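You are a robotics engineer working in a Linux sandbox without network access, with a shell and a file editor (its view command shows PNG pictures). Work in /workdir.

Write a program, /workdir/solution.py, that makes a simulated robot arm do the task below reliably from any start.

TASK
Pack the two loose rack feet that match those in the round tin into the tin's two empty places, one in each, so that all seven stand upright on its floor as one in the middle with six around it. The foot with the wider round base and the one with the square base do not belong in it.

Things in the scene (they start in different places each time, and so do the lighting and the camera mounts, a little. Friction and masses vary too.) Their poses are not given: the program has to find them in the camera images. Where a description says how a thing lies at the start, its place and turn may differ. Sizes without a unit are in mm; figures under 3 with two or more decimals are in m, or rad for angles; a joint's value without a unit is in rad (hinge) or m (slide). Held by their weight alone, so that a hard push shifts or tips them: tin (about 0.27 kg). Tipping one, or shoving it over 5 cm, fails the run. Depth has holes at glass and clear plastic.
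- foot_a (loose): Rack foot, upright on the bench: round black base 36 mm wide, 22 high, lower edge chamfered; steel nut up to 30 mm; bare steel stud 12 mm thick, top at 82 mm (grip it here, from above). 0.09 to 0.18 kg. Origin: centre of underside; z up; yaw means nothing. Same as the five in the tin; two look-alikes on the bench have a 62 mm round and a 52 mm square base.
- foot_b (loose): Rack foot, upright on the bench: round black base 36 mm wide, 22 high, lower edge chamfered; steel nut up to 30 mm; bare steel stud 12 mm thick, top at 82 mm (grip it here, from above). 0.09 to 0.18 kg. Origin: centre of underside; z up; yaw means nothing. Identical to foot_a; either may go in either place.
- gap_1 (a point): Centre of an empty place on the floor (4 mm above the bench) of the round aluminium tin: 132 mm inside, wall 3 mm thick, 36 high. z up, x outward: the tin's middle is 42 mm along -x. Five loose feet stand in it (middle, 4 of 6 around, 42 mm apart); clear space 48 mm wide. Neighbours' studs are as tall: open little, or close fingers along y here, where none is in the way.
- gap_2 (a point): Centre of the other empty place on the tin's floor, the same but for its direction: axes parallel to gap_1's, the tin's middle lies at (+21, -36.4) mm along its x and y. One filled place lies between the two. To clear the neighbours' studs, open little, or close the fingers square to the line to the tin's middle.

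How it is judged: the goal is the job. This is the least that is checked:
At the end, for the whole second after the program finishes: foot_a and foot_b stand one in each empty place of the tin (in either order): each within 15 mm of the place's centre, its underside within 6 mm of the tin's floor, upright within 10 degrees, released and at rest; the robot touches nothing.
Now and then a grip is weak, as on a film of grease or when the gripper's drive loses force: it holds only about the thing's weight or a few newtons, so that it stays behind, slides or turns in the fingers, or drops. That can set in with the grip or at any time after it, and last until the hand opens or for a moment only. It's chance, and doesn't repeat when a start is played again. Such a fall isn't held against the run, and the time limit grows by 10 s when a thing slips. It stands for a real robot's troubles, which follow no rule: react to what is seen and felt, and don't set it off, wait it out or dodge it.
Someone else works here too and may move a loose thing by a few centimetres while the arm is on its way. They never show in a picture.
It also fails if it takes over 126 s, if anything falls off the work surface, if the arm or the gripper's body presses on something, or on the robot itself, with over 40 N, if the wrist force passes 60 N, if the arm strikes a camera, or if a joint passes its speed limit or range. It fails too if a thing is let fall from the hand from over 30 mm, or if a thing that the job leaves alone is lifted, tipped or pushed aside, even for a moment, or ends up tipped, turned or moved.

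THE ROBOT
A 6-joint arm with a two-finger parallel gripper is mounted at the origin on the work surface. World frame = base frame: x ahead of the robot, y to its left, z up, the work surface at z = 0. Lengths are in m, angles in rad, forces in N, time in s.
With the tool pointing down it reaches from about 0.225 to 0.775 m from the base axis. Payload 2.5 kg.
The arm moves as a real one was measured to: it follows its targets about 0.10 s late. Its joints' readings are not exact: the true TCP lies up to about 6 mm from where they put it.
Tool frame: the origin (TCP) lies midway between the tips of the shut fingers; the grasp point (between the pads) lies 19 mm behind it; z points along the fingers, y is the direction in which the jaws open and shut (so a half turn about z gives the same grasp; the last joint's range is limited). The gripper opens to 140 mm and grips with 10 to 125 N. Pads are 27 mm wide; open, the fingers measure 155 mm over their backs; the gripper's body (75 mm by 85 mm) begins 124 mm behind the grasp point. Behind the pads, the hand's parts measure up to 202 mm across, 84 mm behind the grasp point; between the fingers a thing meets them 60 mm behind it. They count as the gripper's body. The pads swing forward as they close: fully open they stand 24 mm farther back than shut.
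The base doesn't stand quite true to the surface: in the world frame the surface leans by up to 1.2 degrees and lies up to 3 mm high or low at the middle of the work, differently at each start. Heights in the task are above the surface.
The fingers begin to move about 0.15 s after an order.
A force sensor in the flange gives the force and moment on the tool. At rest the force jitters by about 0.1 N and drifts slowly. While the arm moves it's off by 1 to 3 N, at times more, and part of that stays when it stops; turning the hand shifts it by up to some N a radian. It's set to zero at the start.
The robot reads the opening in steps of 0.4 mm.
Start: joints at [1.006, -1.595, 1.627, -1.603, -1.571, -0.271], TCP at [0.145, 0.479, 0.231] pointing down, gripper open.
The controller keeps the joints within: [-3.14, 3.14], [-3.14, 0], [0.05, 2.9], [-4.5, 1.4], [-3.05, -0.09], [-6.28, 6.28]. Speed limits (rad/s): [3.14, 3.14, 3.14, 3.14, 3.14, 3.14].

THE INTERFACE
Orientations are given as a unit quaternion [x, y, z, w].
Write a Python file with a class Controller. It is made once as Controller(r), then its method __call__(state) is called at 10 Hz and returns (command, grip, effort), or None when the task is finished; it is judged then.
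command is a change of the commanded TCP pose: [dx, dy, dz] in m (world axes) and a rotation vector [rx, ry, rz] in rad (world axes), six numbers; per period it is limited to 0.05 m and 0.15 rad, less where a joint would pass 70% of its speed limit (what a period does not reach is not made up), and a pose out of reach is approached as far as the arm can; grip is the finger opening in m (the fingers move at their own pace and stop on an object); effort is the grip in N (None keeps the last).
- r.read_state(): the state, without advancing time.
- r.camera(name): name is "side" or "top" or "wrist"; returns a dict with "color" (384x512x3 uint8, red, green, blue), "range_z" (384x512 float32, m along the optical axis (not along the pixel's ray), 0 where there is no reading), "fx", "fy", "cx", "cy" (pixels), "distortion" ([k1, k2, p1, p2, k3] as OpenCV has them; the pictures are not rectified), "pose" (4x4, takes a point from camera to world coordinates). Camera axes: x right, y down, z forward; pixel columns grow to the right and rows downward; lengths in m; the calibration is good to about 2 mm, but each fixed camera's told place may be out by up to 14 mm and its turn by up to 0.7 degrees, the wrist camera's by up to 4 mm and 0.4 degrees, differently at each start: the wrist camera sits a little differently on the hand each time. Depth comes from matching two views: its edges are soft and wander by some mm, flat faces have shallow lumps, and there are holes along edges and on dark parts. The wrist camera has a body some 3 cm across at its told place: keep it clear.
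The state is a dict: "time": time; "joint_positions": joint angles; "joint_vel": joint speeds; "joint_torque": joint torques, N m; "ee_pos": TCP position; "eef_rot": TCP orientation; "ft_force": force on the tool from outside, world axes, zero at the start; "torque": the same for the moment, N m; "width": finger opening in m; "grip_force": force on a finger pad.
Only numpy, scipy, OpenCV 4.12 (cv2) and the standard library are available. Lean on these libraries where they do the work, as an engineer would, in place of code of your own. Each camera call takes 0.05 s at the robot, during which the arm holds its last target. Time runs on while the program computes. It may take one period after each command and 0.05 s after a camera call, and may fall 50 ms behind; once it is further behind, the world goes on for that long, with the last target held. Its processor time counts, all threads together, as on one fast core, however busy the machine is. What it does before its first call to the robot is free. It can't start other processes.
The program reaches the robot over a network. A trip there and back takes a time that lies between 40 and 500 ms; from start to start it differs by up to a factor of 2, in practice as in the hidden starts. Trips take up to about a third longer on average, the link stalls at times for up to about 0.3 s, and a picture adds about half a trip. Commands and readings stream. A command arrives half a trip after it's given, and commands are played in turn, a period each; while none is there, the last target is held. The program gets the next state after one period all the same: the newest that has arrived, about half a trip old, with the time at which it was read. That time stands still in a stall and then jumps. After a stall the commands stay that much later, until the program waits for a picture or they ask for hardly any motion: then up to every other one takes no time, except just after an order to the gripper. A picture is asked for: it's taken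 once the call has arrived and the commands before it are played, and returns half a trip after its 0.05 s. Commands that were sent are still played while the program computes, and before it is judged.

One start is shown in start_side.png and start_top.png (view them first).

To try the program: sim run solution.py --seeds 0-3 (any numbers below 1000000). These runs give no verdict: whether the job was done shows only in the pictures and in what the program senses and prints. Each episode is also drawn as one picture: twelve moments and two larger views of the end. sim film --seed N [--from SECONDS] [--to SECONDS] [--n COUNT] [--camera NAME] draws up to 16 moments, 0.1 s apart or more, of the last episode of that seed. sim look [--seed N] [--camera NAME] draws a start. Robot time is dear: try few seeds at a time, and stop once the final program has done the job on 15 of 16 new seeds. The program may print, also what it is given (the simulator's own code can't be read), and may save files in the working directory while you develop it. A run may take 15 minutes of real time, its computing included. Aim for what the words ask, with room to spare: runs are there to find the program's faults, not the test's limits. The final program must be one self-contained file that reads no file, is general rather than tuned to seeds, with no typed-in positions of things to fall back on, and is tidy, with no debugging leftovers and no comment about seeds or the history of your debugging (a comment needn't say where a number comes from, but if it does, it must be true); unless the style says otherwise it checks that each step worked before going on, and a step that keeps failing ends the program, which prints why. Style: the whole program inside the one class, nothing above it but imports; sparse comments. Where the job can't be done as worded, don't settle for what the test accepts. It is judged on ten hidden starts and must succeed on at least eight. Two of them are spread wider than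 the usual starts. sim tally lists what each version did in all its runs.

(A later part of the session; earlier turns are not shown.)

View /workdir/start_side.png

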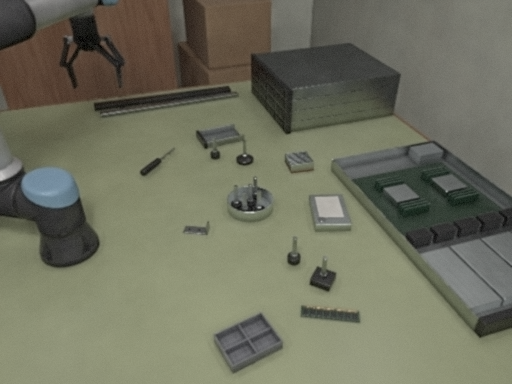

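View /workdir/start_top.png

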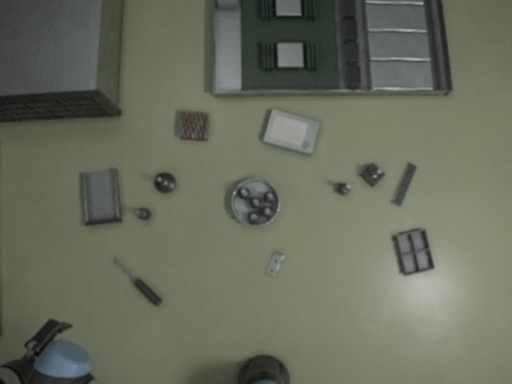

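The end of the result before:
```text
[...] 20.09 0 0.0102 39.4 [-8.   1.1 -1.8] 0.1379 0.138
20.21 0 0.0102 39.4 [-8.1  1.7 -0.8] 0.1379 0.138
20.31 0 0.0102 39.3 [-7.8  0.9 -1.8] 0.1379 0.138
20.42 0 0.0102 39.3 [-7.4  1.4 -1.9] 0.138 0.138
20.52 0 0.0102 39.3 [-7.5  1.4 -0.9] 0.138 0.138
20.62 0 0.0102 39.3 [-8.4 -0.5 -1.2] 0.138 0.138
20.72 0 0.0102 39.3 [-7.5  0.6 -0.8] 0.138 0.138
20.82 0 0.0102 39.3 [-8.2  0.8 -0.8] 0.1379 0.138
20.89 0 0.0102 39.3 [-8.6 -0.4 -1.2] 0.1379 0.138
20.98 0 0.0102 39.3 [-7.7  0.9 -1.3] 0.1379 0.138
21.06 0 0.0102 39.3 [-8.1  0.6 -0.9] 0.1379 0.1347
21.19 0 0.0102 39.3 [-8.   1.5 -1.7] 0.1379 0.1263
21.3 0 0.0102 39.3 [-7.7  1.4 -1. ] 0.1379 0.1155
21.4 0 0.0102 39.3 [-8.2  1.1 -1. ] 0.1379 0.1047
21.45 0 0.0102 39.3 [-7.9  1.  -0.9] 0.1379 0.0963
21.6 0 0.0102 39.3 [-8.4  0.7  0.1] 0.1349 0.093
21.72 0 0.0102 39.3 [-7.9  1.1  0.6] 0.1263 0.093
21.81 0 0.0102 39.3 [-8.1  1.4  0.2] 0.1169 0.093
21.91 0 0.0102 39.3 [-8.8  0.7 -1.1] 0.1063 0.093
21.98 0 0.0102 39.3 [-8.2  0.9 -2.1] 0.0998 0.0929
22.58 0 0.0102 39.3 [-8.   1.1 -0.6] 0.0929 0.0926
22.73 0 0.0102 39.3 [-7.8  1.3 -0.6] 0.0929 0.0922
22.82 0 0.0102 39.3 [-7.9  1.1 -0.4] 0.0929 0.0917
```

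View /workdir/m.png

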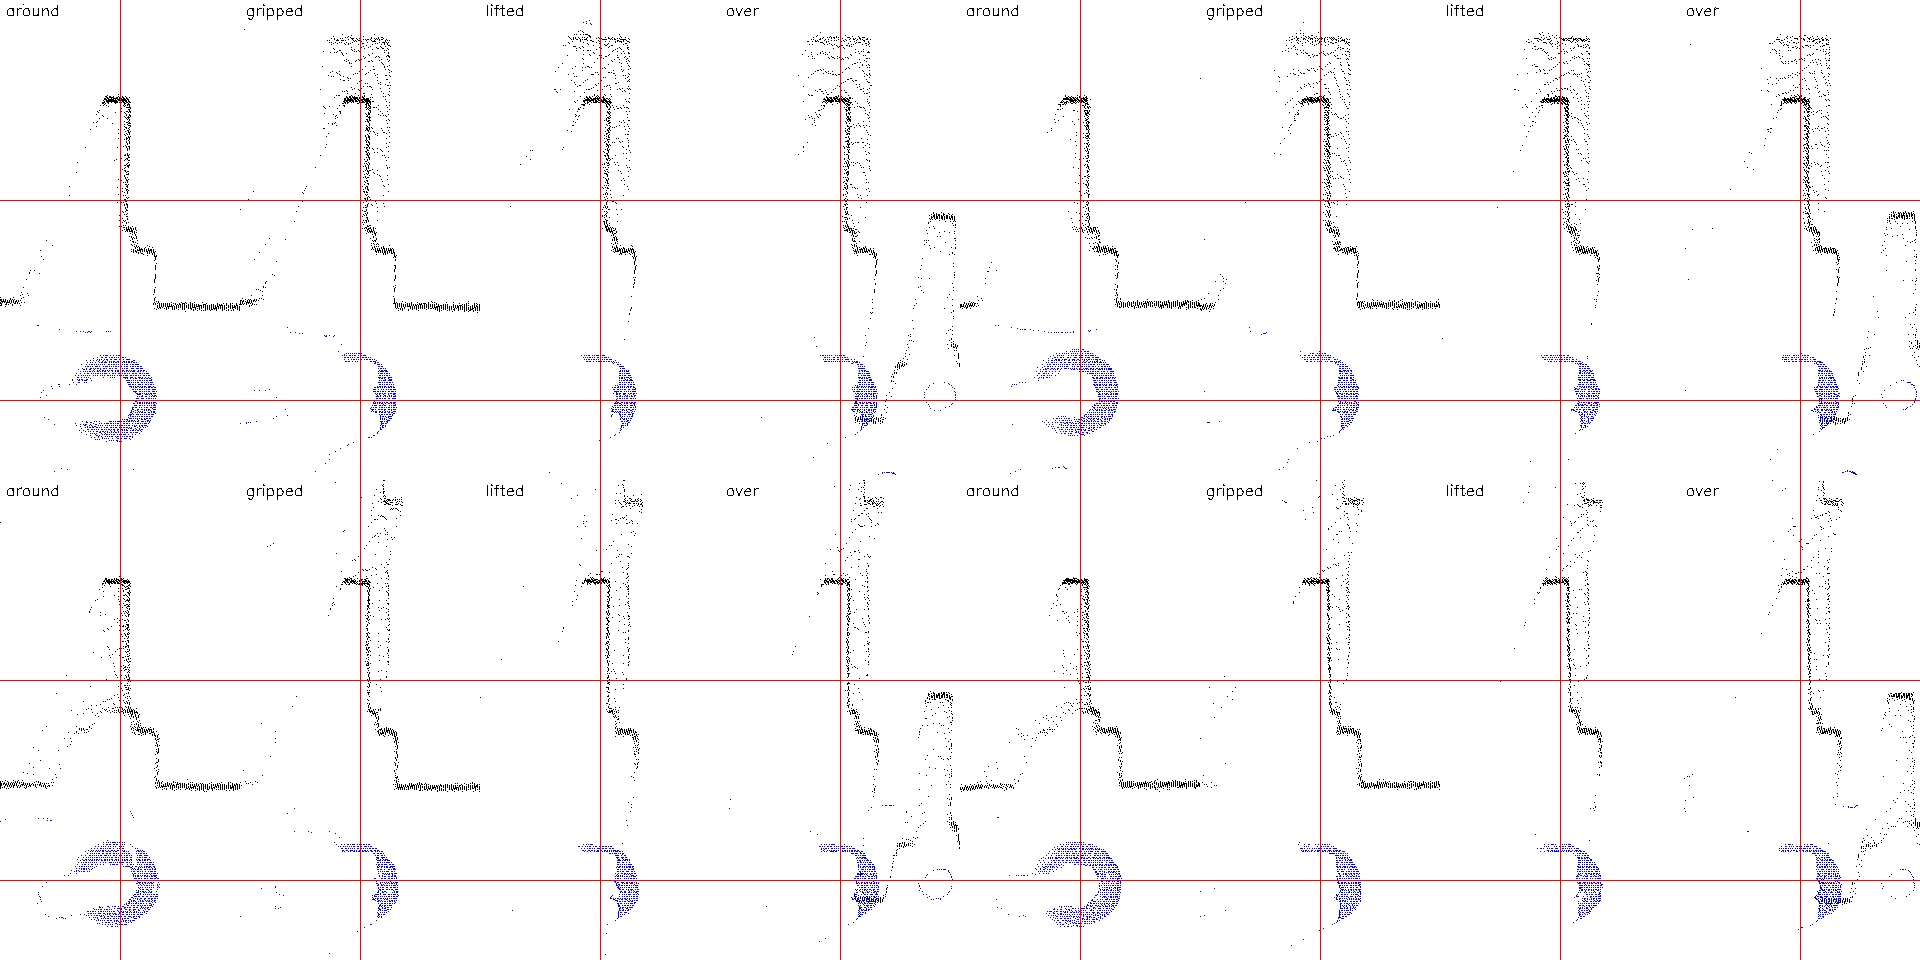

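```bash
cd /workdir; cat > solution.py <<'E'
from types import SimpleNamespace

import cv2
import numpy as np
from scipy import ndimage, optimize, sparse
from scipy.sparse.csgraph import dijkstra
from scipy.spatial.transform import Rotation


class Controller:
    """Packs the two matching rack feet into the empty places of the tin.

    Work is done in a frame levelled to the bench. Places on the bench are
    complex numbers x + iy. Steps that take time are generators of commands.
    """

    PERIOD = 0.1
    BASE_R, BASE_H, NUT_R, NUT_H, STUD_R, FOOT_H = 0.018, 0.022, 0.010, 0.030, 0.006, 0.082
    TIN_R, TIN_FLOOR, SPACING = 0.069, 0.004, 0.042
    TRAVEL, HOVER, GRASP = 0.125, 0.100, 0.042  # fingertips above the bench
    CARRY = 0.048  # a carried foot's underside above the bench
    WIDE, OPEN, NARROW, EFFORT = 0.140, 0.040, 0.028, 25.0
    REACH = 0.765
    CELL, MAP_CORNER, MAP_SHAPE = 0.005, -0.8j, (170, 320)
    TRIES = 5

    class Setback(Exception):
        """A step did not work and may be tried again."""

    class Failure(Exception):
        """The job cannot go on."""

    def __init__(self, r):
        self.robot = r
        self.state = None
        self.grip = self.WIDE
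        self.level = Rotation.identity()  # bench frame to world
        self.ground = 0.0  # height of the bench near the hand
        self.camera_shift = np.zeros(3)  # wrist camera's mounting error, tool axes
        self.rays = {}
        self.heights = np.zeros(self.MAP_SHAPE)
        rows, cols = np.indices(self.MAP_SHAPE)
        self.cells = self.MAP_CORNER + (rows + 0.5 + 1j * (cols + 0.5)) * self.CELL
        self.tin = None
        self.feet = []  # where the loose feet were last known to be
        self.job = self.run()

    def __call__(self, state):
        self.state = state
        try:
            return next(self.job), self.grip, self.EFFORT
        except StopIteration:
            return None

    def say(self, text):
        print(f"[{self.state['time']:5.1f} s] {text}")

    # The job

    def run(self):
        self.adopt_pose()
        try:
            yield from self.repeat("finding the things", self.survey)
            yield from self.repeat("measuring the tin", self.calibrate)
            for _ in range(len(self.tin.gaps)):
                gap = self.choose_next()
                yield from self.repeat("packing a foot", self.pack, gap)
                self.feet.pop(0)
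            self.say("done: seven feet stand in the tin")
        except self.Failure as why:
            self.say(f"giving up: {why}")
        yield from self.wait(3)

    def repeat(self, name, step, *args):
        for attempt in range(self.TRIES):
            try:
                return (yield from step(attempt, *args))
            except self.Setback as why:
                self.say(f"{name}: {why}")
                reason = str(why)
                yield from self.withdraw()
        raise self.Failure(f"{name} failed {self.TRIES} times, last because {reason}")

    def survey(self, attempt):
        """Find the tin and the two feet with the smallest bases from above."""
        if attempt:
            aside = 0.35 * np.exp(1.3j * (-1) ** attempt)
            yield from self.move(0.4 * np.exp(0.5j * np.angle(aside * self.xy)), 0.25)
            yield from self.move(aside, 0.25)
        view = yield from self.look("top")
        studs = np.array([s.xy for s in view.studs if 0.2 < abs(s.xy) < 0.82])
        if len(studs) < 6:
            raise self.Setback("too few studs in sight")
        middle = max(studs, key=lambda s: self.rim_share(view, s))
        loose = [s for s in studs if abs(s - middle) > self.TIN_R + 0.01]
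        bulk = [np.clip(view.h[view.valid & (abs(view.xy - s) < 0.035)], 0, self.BASE_H).mean()
                for s in loose]
        self.feet = [loose[i] for i in np.argsort(bulk)[:2] if bulk[i] < 0.53 * self.BASE_H]
        if self.rim_share(view, middle) < 0.5 or len(self.feet) < 2:
            raise self.Setback("the tin and two matching feet are not all in sight")
        self.tin = SimpleNamespace(middle=middle)
        self.overview = view

    def calibrate(self, attempt):
        """View the tin at two turns of the hand; the difference is the camera's error."""
        self.grip = self.WIDE
        self.camera_shift[:] = 0
        rough = self.tin.middle
        yield from self.move(rough, self.TRAVEL + 0.02 * attempt + self.ground)
        first = yield from self.look()
        before = self.locate_tin(first).middle
        yield from self.move(yaw=self.yaw - np.pi)
        second = yield from self.look()
        after = self.locate_tin(second).middle
        shift = (before - after) / 2 * np.exp(-1j * self.yaw)
        if abs(shift) > 0.012:
            raise self.Setback("the two views disagree")
        self.camera_shift[:2] = shift.real, -shift.imag
        slope = (first.slope + second.slope) / 2
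        self.level = self.level * Rotation.from_rotvec([slope.imag, -slope.real, 0])
        self.adopt_pose()
        view = self.interpret("wrist", second.picture)
        tin = self.locate_tin(view)
        if len(tin.gaps) != 2:
            raise self.Setback(f"{len(tin.gaps)} empty places seen instead of 2")
        self.tin, self.tin_ground = tin, view.ground_at(tin.middle)
        self.ground = self.tin_ground
        self.feet = [foot + tin.middle - rough for foot in self.feet]
        self.chart(self.overview, tin.middle - rough)
        self.chart(view)

    def choose_next(self):
        """Pair feet and places for the shortest carries; the chosen foot goes first."""
        doors = [2 * gap - self.tin.middle for gap in self.tin.gaps]
        if len(doors) != len(self.feet):
            raise self.Failure(f"{len(doors)} empty places are left for {len(self.feet)} feet")
        self.feet.sort(key=lambda foot: abs(foot - self.tin.middle))
        straight, crossed = (abs(np.array(self.feet) - d).sum() for d in (doors, doors[::-1]))
        return self.tin.gaps[0 if straight <= crossed else -1]

    def pack(self, attempt, gap):
        # Fingers close square to the line to the tin's middle, camera over the tin.
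        yaw = np.angle(self.tin.middle - gap)
        if attempt and abs(self.feet[0] - gap) < 0.1 and (yield from self.filled(gap, yaw)):
            return
        foot = yield from self.find_foot(yaw)
        yield from self.pick(foot)
        yield from self.carry(gap)
        yield from self.insert(gap)
        if not (yield from self.filled(gap, yaw)):
            raise self.Setback("the foot does not stand in its place")

    def find_foot(self, yaw):
        """Find the next foot again with the wrist camera, standing it up if it fell."""
        for wide_search in (False, True, True):
            self.grip = self.WIDE if wide_search else self.OPEN
            spot = self.feet[0] - (0.02 if wide_search else 0.04) * np.exp(1j * yaw)
            yield from self.move(spot, self.ground + (0.2 if wide_search else self.TRAVEL), yaw)
            view = yield from self.look()
            self.chart(view)
            foot = self.standing_foot(view, 0.2 if wide_search else 0.1)
            if foot is not None:
                self.feet[0] = foot
                return foot
            lying = self.lying_foot(view) if wide_search else None
            if lying is not None:
                self.say("the foot lies on its side")
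                self.feet[0] = lying.xy
                yield from self.stand_up(lying)
        raise self.Setback("the foot is not to be seen")

    def pick(self, foot):
        in_tin = abs(foot - self.tin.middle) < self.TIN_R
        self.grip = self.NARROW if in_tin else self.OPEN
        for height, speed in ((self.HOVER, 0.15), (self.GRASP, 0.1)):
            yield from self.move(foot, self.ground + height + in_tin * self.TIN_FLOOR,
                                 speed=speed, check=self.force_limit(15))
            view = yield from self.look()
            stud = min(view.studs, key=lambda s: abs(s.xy - foot), default=None)
            if stud is None or abs(stud.xy - foot) > 0.008:
                raise self.Setback("the foot has moved")
            foot = self.feet[0] = stud.xy
        yield from self.move(foot, speed=0.05)
        yield from self.close()
        yield from self.move(z=self.ground + self.GRASP + self.CARRY, speed=0.1,
                             check=self.check_grip)
        yield from self.check_seat()

    def carry(self, gap):
        """Take the foot low over free bench to just outside the tin's wall."""
        if abs(self.xy - self.tin.middle) < self.TIN_R:
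            return
        route = self.plan_route(self.xy, gap)
        z = np.linspace(self.z, self.tin_ground + self.GRASP + self.CARRY, len(route))
        yield from self.follow(np.c_[route.real, route.imag, z], speed=0.18, accel=0.4,
                               check=self.check_grip)
        view = yield from self.check_seat()
        self.track_tin(view)

    def insert(self, gap):
        """Line the base up with the place as seen in one picture, then set it down."""
        gap = min(self.tin.places, key=lambda p: abs(p - gap))
        yield from self.move(gap, speed=0.1, check=self.check_grip)
        for _ in range(3):
            view = yield from self.look()
            self.track_tin(view)
            gap = min(self.tin.places, key=lambda p: abs(p - gap))
            held = self.held_foot(view)
            if held is None:
                raise self.Setback("the foot has left the fingers")
            target = gap - held.offset * np.exp(1j * self.yaw)
            error = abs(target - self.xy)
            yield from self.move(target, speed=0.05, check=self.check_grip)
            if error < 0.003:
                break
        else:
            raise self.Setback("the foot does not line up with its place")
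        yield from self.set_down(self.ground + self.TIN_FLOOR + held.reach)
        yield from self.withdraw()

    def filled(self, gap, yaw):
        spot = gap - 0.02 * np.exp(1j * yaw)
        yield from self.move(spot, self.ground + self.TRAVEL, yaw)
        view = yield from self.look()
        self.track_tin(view)
        gap = min(self.tin.places, key=lambda p: abs(p - gap))
        for stud in view.studs:
            miss = abs(stud.xy - gap)
            if miss < 0.007 and abs(stud.top - self.tin.top) < 0.003:
                self.say(f"a foot stands {1000 * miss:.1f} mm from the centre of its place")
                return True
        return False

    # Holding and letting go

    def close(self):
        self.grip = 0.0
        for _ in range(30):
            yield from self.wait(1)
            if self.state["width"] < 0.014:
                break
        yield from self.wait(3)
        if not 0.007 < self.state["width"] < 0.014:
            raise self.Setback("the fingers did not close on a stud")

    def release(self):
        if self.grip == 0:
            self.grip = self.NARROW
            for _ in range(30):
                yield from self.wait(1)
                if self.state["width"] > self.NARROW - 0.004:
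                    return
            raise self.Failure("the gripper does not open")

    def check_grip(self):
        """Track the foot while it is felt between the pads."""
        if self.state["width"] < 0.006:
            raise self.Setback("the foot slipped out of the fingers")
        x, y, _ = self.level.inv().apply(self.state["ee_pos"])
        self.feet[0] = complex(x, y)

    def check_seat(self):
        view = yield from self.look()
        self.check_grip()
        held = self.held_foot(view)
        if held is None or abs(held.reach - self.GRASP) > 0.005 or abs(held.offset) > 0.004:
            raise self.Setback("the foot has slid or turned in the fingers")
        return view

    def set_down(self, z):
        yield from self.touch(z, 0.0015)
        yield from self.release()

    def touch(self, z, doubt):
        """Go down to a contact expected at height z; return where it was felt, or None."""
        yield from self.move(z=min(self.z, z + doubt), speed=0.07, check=self.force_limit(15))
        yield from self.settle()
        rest = self.state["ft_force"][2]
        while self.z > z - doubt - 0.002:
            yield self.command(self.position - [0, 0, 0.00022], self.yaw, self.pitch)
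            if self.state["ft_force"][2] > rest + 2.5:
                felt = self.level.inv().apply(self.state["ee_pos"])[2]
                yield from self.move(z=felt)
                return felt
        return None

    def withdraw(self):
        """Put down whatever is still held, open and rise clear of the studs."""
        if self.grip == 0:
            view = yield from self.look()
            if self.state["width"] > 0.006:
                yield from self.put_back(view)
        yield from self.release()
        if self.pitch:
            back = self.position - 0.07 * self.orientation(self.yaw, self.pitch).apply([0, 0, 1])
            yield from self.follow([back], speed=0.12)
        if self.z < self.ground + self.TRAVEL - 0.005:
            yield from self.move(z=self.ground + self.TRAVEL, speed=0.15)
        yield from self.move(pitch=0.0)

    def put_back(self, view):
        held = self.held_foot(view)
        reach = held.reach if held else self.GRASP
        floor = self.TIN_FLOOR * (abs(self.xy - self.tin.middle) < self.TIN_R)
        self.feet[0] = self.xy
        try:
            yield from self.touch(self.ground + floor + reach, 0.002)
        except self.Setback as why:
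            self.say(f"putting the foot down: {why}")

    # A foot that has fallen over

    def stand_up(self, lying):
        """Lay the foot on a free spot, grip it aslant and swing it upright."""
        lying = yield from self.view_lying(lying)
        yield from self.move(lying.xy, self.ground + self.HOVER, lying.yaw)
        yield from self.move(z=self.ground + 0.04, speed=0.1, check=self.force_limit(15))
        felt = yield from self.touch(self.ground, 0.005)
        if felt is None or felt > self.ground + 0.008:
            raise self.Setback("the fingertips did not find the bench")
        tip_error = felt - self.ground
        yield from self.move(z=felt + 0.003)
        yield from self.close()
        yield from self.move(z=self.ground + 0.115, speed=0.15, check=self.check_grip)
        spot = self.free_spot()
        across = min(np.angle(spot) + np.array([-0.5, 0.5]) * np.pi,
                     key=lambda yaw: -np.cos(yaw - self.yaw))
        yield from self.move(spot, yaw=across, speed=0.2, check=self.check_grip)
        yield from self.look()
        yield from self.set_down(self.ground + tip_error + 0.003)
        yield from self.move(z=self.ground + self.HOVER, speed=0.15)
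        self.feet[0] = spot

        lying = yield from self.view_lying(SimpleNamespace(xy=spot, yaw=across))
        slant = (np.pi / 2 + lying.droop) / 2
        z = self.ground + tip_error + max(lying.height, 0.0135)
        yield from self.move(lying.xy, z + 0.05, lying.yaw, -slant)
        yield from self.move(z=z, speed=0.06, check=self.force_limit(15))
        yield from self.close()
        reach = lying.along + z - self.ground - tip_error - lying.height
        yield from self.move(z=self.ground + tip_error + reach + 0.02, speed=0.1,
                             check=self.check_grip)
        yield from self.move(pitch=slant, check=self.check_grip)
        yield from self.touch(self.ground + tip_error + lying.along, 0.004)
        yield from self.release()
        yield from self.withdraw()

    def view_lying(self, rough):
        self.grip = self.NARROW
        spot = rough.xy - 0.05 * np.exp(1j * rough.yaw)
        yield from self.move(spot, self.ground + self.HOVER + 0.01, rough.yaw)
        lying = self.lying_foot((yield from self.look()))
        if lying is None:
            raise self.Setback("the lying foot is not to be seen")
        self.feet[0] = lying.xy
        return lying

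    def free_spot(self):
        low, tall = self.clearances(self.xy, 0.06)
        room = np.minimum(np.minimum(low / 0.09, tall / 0.18), 1)
        handy = (abs(abs(self.cells) - 0.46) < 0.1) & (abs(np.angle(self.cells)) < 1.0)
        return self.cells.flat[np.argmax(handy * (room + 1 - 0.2 * abs(self.cells - self.xy)))]

    # Motion

    @property
    def xy(self):
        return complex(*self.position[:2])

    @property
    def z(self):
        return self.position[2]

    @staticmethod
    def orientation(yaw, pitch):
        return Rotation.from_euler("ZYX", [yaw, pitch, np.pi])

    def adopt_pose(self):
        """Take the measured pose as the commanded one."""
        self.sent = self.state["ee_pos"].copy(), Rotation.from_quat(self.state["eef_rot"])
        self.position = self.level.inv().apply(self.sent[0])
        yaw, pitch, _ = (self.level.inv() * self.sent[1]).as_euler("ZYX")
        joints = self.state["joint_positions"]
        self.yaw = self.nearest_turn(yaw, joints[0] - joints[5])
        self.pitch = pitch if abs(pitch) > 0.05 else 0.0

    @staticmethod
    def nearest_turn(angle, near):
        return near + (angle - near + np.pi) % (2 * np.pi) - np.pi

    def command(self, position, yaw, pitch):
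        self.position, self.yaw, self.pitch = position, yaw, pitch
        old, self.sent = self.sent, (self.level.apply(position),
                                     self.level * self.orientation(yaw, pitch))
        return np.r_[self.sent[0] - old[0], (self.sent[1] * old[1].inv()).as_rotvec()]

    def wait(self, periods):
        for _ in range(periods):
            yield np.zeros(6)

    def settle(self):
        for _ in range(12):
            yield from self.wait(1)
            if np.linalg.norm(self.state["ee_pos"] - self.sent[0]) < 0.0004:
                break
        yield from self.wait(1)

    def move(self, xy=None, z=None, yaw=None, pitch=None, speed=0.35, check=None):
        xy = self.xy if xy is None else xy * min(1, self.REACH / abs(xy))
        goal = [xy.real, xy.imag, self.z if z is None else z]
        yield from self.follow([goal], yaw, pitch, speed, check=check)

    def follow(self, points, yaw=None, pitch=None, speed=0.35, accel=0.7, check=None):
        """Run along a polyline with ramped speed, turning the hand on the way."""
        points = np.vstack([self.position, points])
        along = np.r_[0, np.cumsum(np.linalg.norm(np.diff(points, axis=0), axis=1))]
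        start = np.array([self.yaw, self.pitch])
        yaw = self.yaw if yaw is None else self.nearest_turn(yaw, self.yaw)
        if abs(yaw) > 4.8:  # the last joint's range
            yaw -= np.sign(yaw) * 2 * np.pi
        turn = np.array([yaw, self.pitch if pitch is None else pitch]) - start
        if along[-1] < 0.0003 and abs(turn).max() < 0.002:
            return
        cruise = max(along[-1] / speed, abs(turn[0]) / 1.2 + abs(turn[1]) / 0.8)
        ramp = max(along[-1] / cruise / accel, 0.3 if abs(turn).max() > 0.1 else 0.15)
        pace = np.convolve(*(np.ones(int(np.ceil(t / self.PERIOD))) for t in (cruise, ramp)))
        for share in np.cumsum(pace) / pace.sum():
            if check:
                check()
            position = np.array([np.interp(share * along[-1], along, c) for c in points.T])
            yield self.command(position, *(start + share * turn))

    def force_limit(self, limit):
        rest = self.state["ft_force"].copy()

        def check():
            if np.linalg.norm(self.state["ft_force"] - rest) > limit:
                self.position = self.level.inv().apply(self.state["ee_pos"])
                raise self.Setback("the hand met something")
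        return check

    # Route planning

    def cell_of(self, xy):
        index = (xy - self.MAP_CORNER) / self.CELL
        return tuple(np.clip(np.floor(part).astype(int), 0, size - 1)
                     for part, size in zip((np.real(index), np.imag(index)), self.MAP_SHAPE))

    def chart(self, view, shift=0):
        """Enter what a view shows into the height map."""
        keep = view.valid & (view.h < 0.19)
        seen = np.full(self.MAP_SHAPE, -1.0)
        np.maximum.at(seen, self.cell_of(view.xy[keep] + shift), view.h[keep])
        self.heights = np.where(seen > -1, seen, self.heights)

    def clearances(self, own, own_radius):
        """Each cell's distance to anything, and to anything a carried foot would hit."""
        to_tin = abs(self.cells - self.tin.middle) - self.TIN_R
        heights = np.where((abs(self.cells - own) < own_radius) | (to_tin < 0.012), 0, self.heights)
        low = ndimage.binary_opening(heights > 0.009, np.ones((2, 2)))
        tall = heights > self.CARRY - 0.008
        return [np.minimum(ndimage.distance_transform_edt(~mask) * self.CELL, to_tin)
                for mask in (low, tall)]

    def plan_route(self, start, gap):
        low, tall = self.clearances(start, 0.03)
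        cost = (1 + 15 * np.clip(1 - low / 0.04, 0, 1) + 6 * np.clip(1 - tall / 0.08, 0, 1)
                + 2000 * np.clip(1 - tall / 0.03, 0, 1)
                + 500 * (abs(abs(self.cells) - 0.51) > 0.25)).ravel()
        index = np.arange(cost.size).reshape(self.MAP_SHAPE)
        pairs = [(index[1:], index[:-1], 1), (index[:, 1:], index[:, :-1], 1),
                 (index[1:, 1:], index[:-1, :-1], 2), (index[1:, :-1], index[:-1, 1:], 2)]
        a, b = (np.concatenate([pair[k].ravel() for pair in pairs]) for k in (0, 1))
        length = np.concatenate([np.full(pair[0].size, np.sqrt(pair[2])) for pair in pairs])
        graph = sparse.csr_matrix(((cost[a] + cost[b]) / 2 * length, (a, b)), (cost.size,) * 2)
        total, previous = dijkstra(graph, False, index[self.cell_of(start)], True)

        outward = np.angle(gap - self.tin.middle) + np.linspace(-0.45, 0.45, 7)
        doors = self.tin.middle + (self.TIN_R + 0.033) * np.exp(1j * outward)
        ends = index[self.cell_of(doors)]
        best = np.argmin(total[ends] + 20 * cost[ends])
        nodes = [ends[best]]
        while previous[nodes[-1]] >= 0:
            nodes.append(previous[nodes[-1]])
        route = np.r_[start, self.cells.flat[nodes[-2:0:-1]], doors[best]]
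        for _ in range(12):
            route[1:-1] = (route[:-2] + route[1:-1] + route[2:]) / 3
        return route

    # Seeing

    def look(self, camera="wrist"):
        yield from self.wait(2)
        picture = self.robot.camera(camera)
        self.state = self.robot.read_state()
        if np.linalg.norm(self.state["ee_pos"] - self.sent[0]) > 0.003:
            yield from self.wait(8)
            self.adopt_pose()
        view = self.interpret(camera, picture)
        self.ground = view.ground_at(self.xy if camera == "wrist" else 0.5)
        return view

    def interpret(self, camera, picture):
        """Turn a depth picture into places, heights above the bench and studs."""
        depth = picture["range_z"]
        if camera not in self.rays:
            matrix = np.array([[picture["fx"], 0, picture["cx"]],
                               [0, picture["fy"], picture["cy"]], [0, 0, 1]])
            pixels = np.indices(depth.shape)[::-1].reshape(2, -1).T.astype(float)
            rays = cv2.undistortPoints(pixels[:, None].copy(), matrix, picture["distortion"])
            self.rays[camera] = np.c_[rays[:, 0], np.ones(len(rays))].reshape(*depth.shape, 3)
        to_bench = self.level.inv().as_matrix()
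        pose = to_bench @ picture["pose"][:3]
        points = (self.rays[camera] * depth[..., None]) @ pose[:, :3].T + pose[:, 3]
        view = SimpleNamespace(picture=picture, valid=depth > 0, read=depth > 0)
        if camera == "wrist":
            axes = to_bench @ Rotation.from_quat(self.state["eef_rot"]).as_matrix()
            points += axes @ self.camera_shift
            view.tool = (points - to_bench @ self.state["ee_pos"]) @ axes
            x, y, z = np.moveaxis(view.tool, -1, 0)
            beside = abs(y) - self.state["width"] / 2
            hand = (z < -0.06) | ((z < 0.004) & (abs(x) < 0.02) & (abs(beside - 0.008) < 0.012))
            view.valid &= cv2.dilate((hand & view.read).astype(np.uint8), np.ones((7, 7))) == 0

        sample = points[::5, ::5][view.valid[::5, ::5]]
        sample = sample[(abs(sample[:, 2]) < 0.05) & (np.hypot(*sample[:, :2].T) < 0.85)]
        if len(sample) < 200:
            raise self.Setback("the bench is not in sight")
        basis = np.c_[sample[:, :2], np.ones(len(sample))]
        plane = np.array([0, 0, np.percentile(sample[:, 2], 35)])
        for band in (0.015, 0.008, 0.005, 0.003, 0.003):
            near = abs(basis @ plane - sample[:, 2]) < band
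            plane = np.linalg.lstsq(basis[near], sample[near, 2], rcond=None)[0]
        view.slope = complex(*plane[:2])
        view.ground_at = lambda xy: (np.conj(view.slope) * xy).real + plane[2]
        view.xy = points[..., 0] + 1j * points[..., 1]
        view.h = points[..., 2] - view.ground_at(view.xy)
        view.studs = self.find_studs(view, camera == "wrist")
        return view

    def find_studs(self, view, close):
        band = view.valid & (view.h > (0.066 if close else 0.05)) & (view.h < 0.11)
        labels, _ = ndimage.label(band, np.ones((3, 3)))
        studs = []
        for label, box in enumerate(ndimage.find_objects(labels), 1):
            blob = labels[box] == label
            h, xy = view.h[box][blob], view.xy[box][blob]
            top = np.percentile(h, 85)
            cap = xy[h > top - 0.004]
            if top > 0.098 or abs(xy - cap.mean()).max() > 0.025:
                continue
            if close:
                area = len(cap) * (np.median(view.picture["range_z"][box][blob])
                                   / view.picture["fx"]) ** 2
                if top < 0.075 or area < 0.4 * np.pi * self.STUD_R ** 2:
                    continue
            elif len(h) < 3:
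                continue
            studs.append(SimpleNamespace(xy=cap.mean(), top=top))
        return studs

    def rim_share(self, view, middle):
        """How much of a tin's rim around this middle is to be seen."""
        around = view.xy[view.valid & (view.h > 0.013) & (view.h < 0.042)] - middle
        rim = around[abs(abs(around) - self.TIN_R + 0.0015) < 0.006]
        return np.mean(np.histogram(np.angle(rim), 36, (-np.pi, np.pi))[0] > 0)

    def locate_tin(self, view):
        """Fit the six places around the middle foot to the studs in the tin."""
        near = [s for s in view.studs if abs(s.xy - self.tin.middle) < 0.09]
        centre = max(near, key=lambda s: self.rim_share(view, s.xy), default=None)
        if centre is None or self.rim_share(view, centre.xy) < 0.4:
            raise self.Setback("the tin is not to be seen")
        studs = np.array([s.xy for s in near])
        ring = studs[abs(abs(studs - centre.xy) - self.SPACING) < 0.007]
        if len(ring) < 2:
            raise self.Setback("too few studs are to be seen in the tin")
        phase = np.angle(((ring - centre.xy) ** 6).sum()) / 6
        spokes = self.SPACING * np.exp(1j * (phase + np.arange(6) * np.pi / 3))
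        nearest = abs(ring[:, None] - centre.xy - spokes).argmin(axis=1)
        middle = np.r_[centre.xy, ring - spokes[nearest]].mean()
        places = middle + spokes
        gaps = [p for p in places if abs(studs - p).min() > 0.015]
        return SimpleNamespace(middle=middle, places=places, gaps=gaps, top=centre.top)

    def track_tin(self, view):
        self.tin = self.locate_tin(view)
        self.tin_ground = view.ground_at(self.tin.middle)

    def standing_foot(self, view, radius):
        """The nearest upright foot of the right size that is not packed or spoken for."""
        found = []
        for stud in view.studs:
            distance = abs(stud.xy - self.feet[0])
            if distance > radius or any(abs(stud.xy - f) < distance for f in self.feet[1:]):
                continue
            if abs(stud.xy - self.tin.middle) < self.TIN_R:
                if any(abs(stud.xy - gap) < 0.015 for gap in self.tin.gaps):
                    found.append(stud.xy)
                continue
            r = np.where(view.valid, abs(view.xy - stud.xy), 1)
            inner, outer = view.h[abs(r - 0.014) < 0.002], view.h[abs(r - 0.023) < 0.002]
            if (min(len(inner), len(outer)) > 20 and abs(np.median(inner) - self.BASE_H) < 0.006
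                    and np.mean(outer > self.BASE_H / 2) < 0.45):
                found.append(stud.xy)
        return min(found, key=lambda xy: abs(xy - self.feet[0]), default=None)

    def held_foot(self, view):
        """The held base's offset along tool x and its underside's reach past the tips."""
        x, y, z = view.tool[view.read].T
        front = (abs(y) < 0.012) & (x > -0.005) & (x < 0.03) & (z > 0.008) & (z < 0.06)
        if self.state["width"] < 0.006 or front.sum() < 60:
            return None
        x, z = x[front], z[front]
        counts, edges = np.histogram(z, 52, (0.008, 0.06))
        face = abs(z - edges[np.convolve(counts, np.ones(3), "same").argmax()] - 0.0005) < 0.003
        if face.sum() < 50:
            return None
        edge = np.percentile(x[face], 98) + 0.001  # depth rounds the edge off
        return SimpleNamespace(offset=edge - self.BASE_R, reach=np.median(z[face]) + self.BASE_H)

    def lying_foot(self, view):
        """Match a foot on its side to the view; return the point to grip on its stud."""
        near = view.valid & (abs(view.xy - self.feet[0]) < 0.22)
        xy, h = view.xy[near], view.h[near]
        ridge = xy[(abs(h - 2 * self.BASE_R) < 0.006) & (abs(xy - self.tin.middle) > self.TIN_R + 0.005)]
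        if len(ridge) < 10:
            return None
        step, corner = 0.0025, self.feet[0] - (0.32 + 0.32j)
        grid = np.full((256, 256), np.nan)

        def cell(p):
            return (((p - corner).real / step).astype(int), ((p - corner).imag / step).astype(int))

        np.fmax.at(grid, cell(xy), h)
        # Heights along and beside the foot, measured from the middle of its base.
        shape = np.array([(0, 35), (-6, 35), (6, 34), (10j, 32), (-10j, 32), (30, 22), (40, 21),
                          (50, 20), (62, 18), (-24, 0), (26j, 0), (-26j, 0), (84, 0),
                          (40 + 15j, 0), (40 - 15j, 0), (60 + 15j, 0), (60 - 15j, 0)]) / 1000
        starts = np.unique(np.round(ridge / step)) * step
        starts = starts[::1 + len(starts) // 1500]
        headings = np.exp(1j * np.linspace(0, 2 * np.pi, 48, endpoint=False))
        seen = grid[cell(starts[:, None, None] + headings[:, None] * shape[:, 0])]
        misfit = np.nan_to_num(np.minimum(abs(seen - shape[:, 1].real), 0.015), nan=0.007).mean(-1)
        i, k = np.unravel_index(misfit.argmin(), misfit.shape)
        if misfit[i, k] > 0.006:
            return None

        local = (xy - starts[i]) / headings[k]
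        own = (h > 0.008) & (abs(local.imag) < 0.022) & (abs(local.real - 0.03) < 0.046)
        points = np.c_[xy[own].real, xy[own].imag, h[own]]
        points = points[::1 + len(points) // 600]

        def axis_of(pose):
            return np.array([np.cos(pose[3]) * np.cos(pose[4]),
                             np.sin(pose[3]) * np.cos(pose[4]), -np.sin(pose[4])])

        def distances(pose):
            s = (points - pose[:3]) @ axis_of(pose)
            r = np.linalg.norm(np.cross(points - pose[:3], axis_of(pose)), axis=1)
            parts = ((self.BASE_R, self.BASE_H), (self.NUT_R, self.NUT_H), (self.STUD_R, self.FOOT_H))
            return np.min([np.maximum(r - radius, abs(s - top / 2) - top / 2)
                           for radius, top in parts], axis=0)

        sole = starts[i] - headings[k] * self.BASE_H / 2
        fit = optimize.least_squares(distances, [sole.real, sole.imag, 0.02, np.angle(headings[k]), 0.1],
                                     loss="cauchy", f_scale=0.001, x_scale=[1, 1, 1, 20, 20], max_nfev=40)
        if np.mean(abs(fit.fun) < 0.0025) < 0.55:
            return None
        along = 0.048
        x, y, height = fit.x[:3] + along * axis_of(fit.x)
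        return SimpleNamespace(xy=complex(x, y), height=height, along=along,
                               yaw=fit.x[3] + np.pi, droop=fit.x[4])
E
cat > devtail.py <<'E'

import pickle, time, traceback
Base = Controller
class Controller(Base):
    def __init__(s, r):
        s.log=[]; s.pics=[]; s.name='/workdir/d/r_%d.pkl'%(time.time()*1e6)
        super().__init__(r)
    def __call__(s, st):
        try: o=super().__call__(st)
        except Exception: print(traceback.format_exc()); o=None
        s.log.append((st,s.position.copy(),s.yaw,s.grip))
        if o is None:
            pickle.dump((s.log,s.pics),open(s.name,'wb')); print(s.name, 'shift',s.camera_shift.round(4))
        return o
    def interpret(s,cam,pic):
        s.pics.append(('%s %.1f'%(cam,s.state['time']),pic,dict(s.state,level=s.level.as_quat(),shift=s.camera_shift.copy())))
        return super().interpret(cam,pic)
    def held_foot(s,v):
        h=super().held_foot(v); s.say('held %s gf %.1f'%(h and (round(h.offset*1e3,1),round(h.reach*1e3,1)),s.state['grip_force'])); return h
    def touch(s,z,d):
        f=yield from super().touch(z,d); s.say('touch %s'%(f and round((f-z)*1e3,1))); return f
    def lying_foot(s,v):
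        f=super().lying_foot(v); s.say('lying %s'%f); return f
E
cat > off.py <<'E'
import pickle,glob,numpy as np,time
from solution import Controller as C
from types import SimpleNamespace as N
np.set_printoptions(precision=4,suppress=True,legacy='1.25')
for f in sorted(glob.glob('d/p1*')):
  log,pics=pickle.load(open(f,'rb')); c=C(None)
  for t,p,st in pics:
    c.state=st; t0=time.process_time(); v=c.interpret('top' if t=='top' else 'wrist',p); o=[len(v.studs),round(time.process_time()-t0,3)]
    if t=='top':
        m=max(v.studs,key=lambda s:c.rim_share(v,s.xy)); c.tin=N(middle=m.xy); o+=[[round(c.rim_share(v,s.xy),2) for s in v.studs]]; c.chart(v)
    elif t[:3] in('tin','out','ove','aft','end'):
        try: T=c.locate_tin(v); c.tin=T; o+=[np.round(T.middle,4),len(T.gaps),round(T.top,4),round(c.rim_share(v,T.middle),2)]
        except Exception as e: o+=[e]
    else:
        c.feet=[complex(*st['ee_pos'][:2])]; o+=[c.standing_foot(v,.1), c.lying_foot(v)]
    if t in('gripped','lifted','outside','over'): o+=[c.held_foot(v)]
    print(t,o)
  t0=time.process_time(); r=c.plan_route(.5-.16j,c.tin.places[0]); print(time.process_time()-t0,len(r))
E
python3 off.py
```

```text
top [10, 0.054, [0.03, 0.0, 0.42, 0.19, 0.0, 1.0, 0.17, 0.44, 0.42, 0.08]]
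tin0 [7, 0.047, (0.472+0.12j), 2, 0.0863, 1.0]
tin1 [5, 0.015, (0.4731+0.1219j), 2, 0.0864, 1.0]
tin2 [7, 0.024, (0.4752+0.121j), 2, 0.0864, 1.0]
foot0 [3, 0.024, (0.49920356811847005-0.15968738473035654j), None]
foot1 [3, 0.021, (0.49915600167502927-0.1605984832800541j), None]
around [2, 0.025, (0.49890327386794475-0.16080778637437554j), None]
gripped [1, 0.023, None, None, namespace(offset=0.012698019117114781, reach=0.06449893671855889)]
lifted [1, 0.023, None, None, namespace(offset=-0.003048159649487601, reach=0.0423733421181558)]
outside [6, 0.023, (0.4724+0.1241j), 3, 0.0863, 0.83, namespace(offset=-0.0028275274341350645, reach=0.04236977093529734)]
over [6, 0.024, (0.4729+0.1224j), 2, 0.0863, 0.92, namespace(offset=-0.002629428248281343, reach=0.04235643685252391)]
down [6, 0.025, None, None]
after [7, 0.025, (0.4731+0.1226j), 1, 0.0864, 0.97]
foot0 [5, 0.026, (0.6812315078237059+0.20485941002899588j), None]
foot1 [3, 0.014, (0.6816731891426318+0.20519663406668343j), namespace(xy=(0.6835869967299888+0.12241221926721407j), height=-0.019533783528206113, along=0.048, yaw=5.5564344061691795, droop=1.332059651548426)]
around [1, 0.013, (0.681778649196825+0.20463585643642382j), None]
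gripped [0, 0.021, None, namespace(xy=(0.6762460782508506+0.1016067548262046j), height=0.008157041790223656, along=0.048, yaw=0.44458152768561554, droop=0.13393488770584916), namespace(offset=0.012767155010112333, reach=0.06411145135269339)]
lifted [5, 0.019, None, namespace(xy=(0.7521822478835531+0.04735965017756806j), height=0.02278711370993608, along=0.048, yaw=2.262376343988775, droop=-0.2510996907873521), namespace(offset=-0.0017157667090396435, reach=0.04232153852115443)]
outside [5, 0.022, (0.4709+0.118j), 2, 0.0864, 0.81, namespace(offset=-0.001913418108394918, reach=0.04235616211048682)]
over [6, 0.021, (0.472+0.1189j), 1, 0.0864, 0.92, namespace(offset=-0.00195856420507539, reach=0.04223393081395521)]
down [6, 0.023, None, namespace(xy=(0.6780563344853188+0.10144611428460179j), height=0.014874050834311005, along=0.048, yaw=5.250069086351988, droop=0.1349337181088929)]
after [7, 0.025, (0.4724+0.119j), 0, 0.0864, 1.0]
end [8, 0.023, (0.473+0.1194j), 0, 0.0864, 1.0]
0.01922974700000024 50
top [10, 0.044, [0.42, 0.25, 1.0, 0.0, 0.36, 0.44, 0.0, 0.0, 0.0, 0.08]]
tin0 [5, 0.049, (0.6053+0.0223j), 2, 0.0863, 1.0]
tin1 [5, 0.013, (0.602+0.0225j), 2, 0.0862, 1.0]
tin2 [5, 0.023, (0.6022+0.0257j), 2, 0.0861, 1.0]
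foot0 [2, 0.023, (0.57123931525284+0.36481839377680503j), None]
foot1 [1, 0.022, (0.5715487265886983+0.3647657795183123j), namespace(xy=(0.4223180518747914+0.32567512273085947j), height=-0.006804269328685834, along=0.048, yaw=-0.4359392826823223, droop=0.6296654608986111)]
around [1, 0.023, (0.5717835309601532+0.36415083752064836j), None]
gripped [0, 0.024, None, None, namespace(offset=0.012637717260263408, reach=0.06474380106505206)]
lifted [1, 0.02, None, None, namespace(offset=-0.0021854185737842716, reach=0.042733333357357656)]
outside [5, 0.023, (0.601+0.0243j), 3, 0.0863, 0.86, namespace(offset=-0.00257094426589383, reach=0.042725353074100116)]
over [5, 0.026, (0.6022+0.0226j), 2, 0.0861, 0.92, namespace(offset=-0.002167685033445374, reach=0.04270788996283575)]
down [5, 0.029, None, None]
after [6, 0.023, (0.6025+0.0226j), 1, 0.0862, 1.0]
foot0 [1, 0.023, (0.45073707069385666+0.3198980728153657j), None]
foot1 [1, 0.024, (0.4507086188903807+0.320193893464844j), None]
around [1, 0.023, (0.45083418090227717+0.32023189718994494j), namespace(xy=(0.47556706925735603+0.33052830733473343j), height=0.03638054150201767, along=0.048, yaw=3.543417582454957, droop=-0.7538734750529523)]
gripped [0, 0.022, None, namespace(xy=(0.47506432929897136+0.30427613939570547j), height=-0.0031354877366476606, along=0.048, yaw=2.575910719837421, droop=0.27010701731637127), namespace(offset=0.012761068512787306, reach=0.06407534975172303)]
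lifted [0, 0.024, None, None, namespace(offset=-0.0009791671798340465, reach=0.04260178601129516)]
outside [7, 0.024, (0.6059+0.0217j), 2, 0.0861, 0.83, namespace(offset=-0.0010047019037117445, reach=0.042621096805157625)]
over [6, 0.025, (0.6065+0.0236j), 1, 0.0862, 0.92, namespace(offset=-0.0010618856504010198, reach=0.042536886445216374)]
down [6, 0.022, None, None]
after [7, 0.02, (0.6065+0.0236j), 0, 0.0862, 1.0]
end [7, 0.021, (0.6068+0.0243j), 0, 0.0861, 1.0]
0.021067797999999804 53
```

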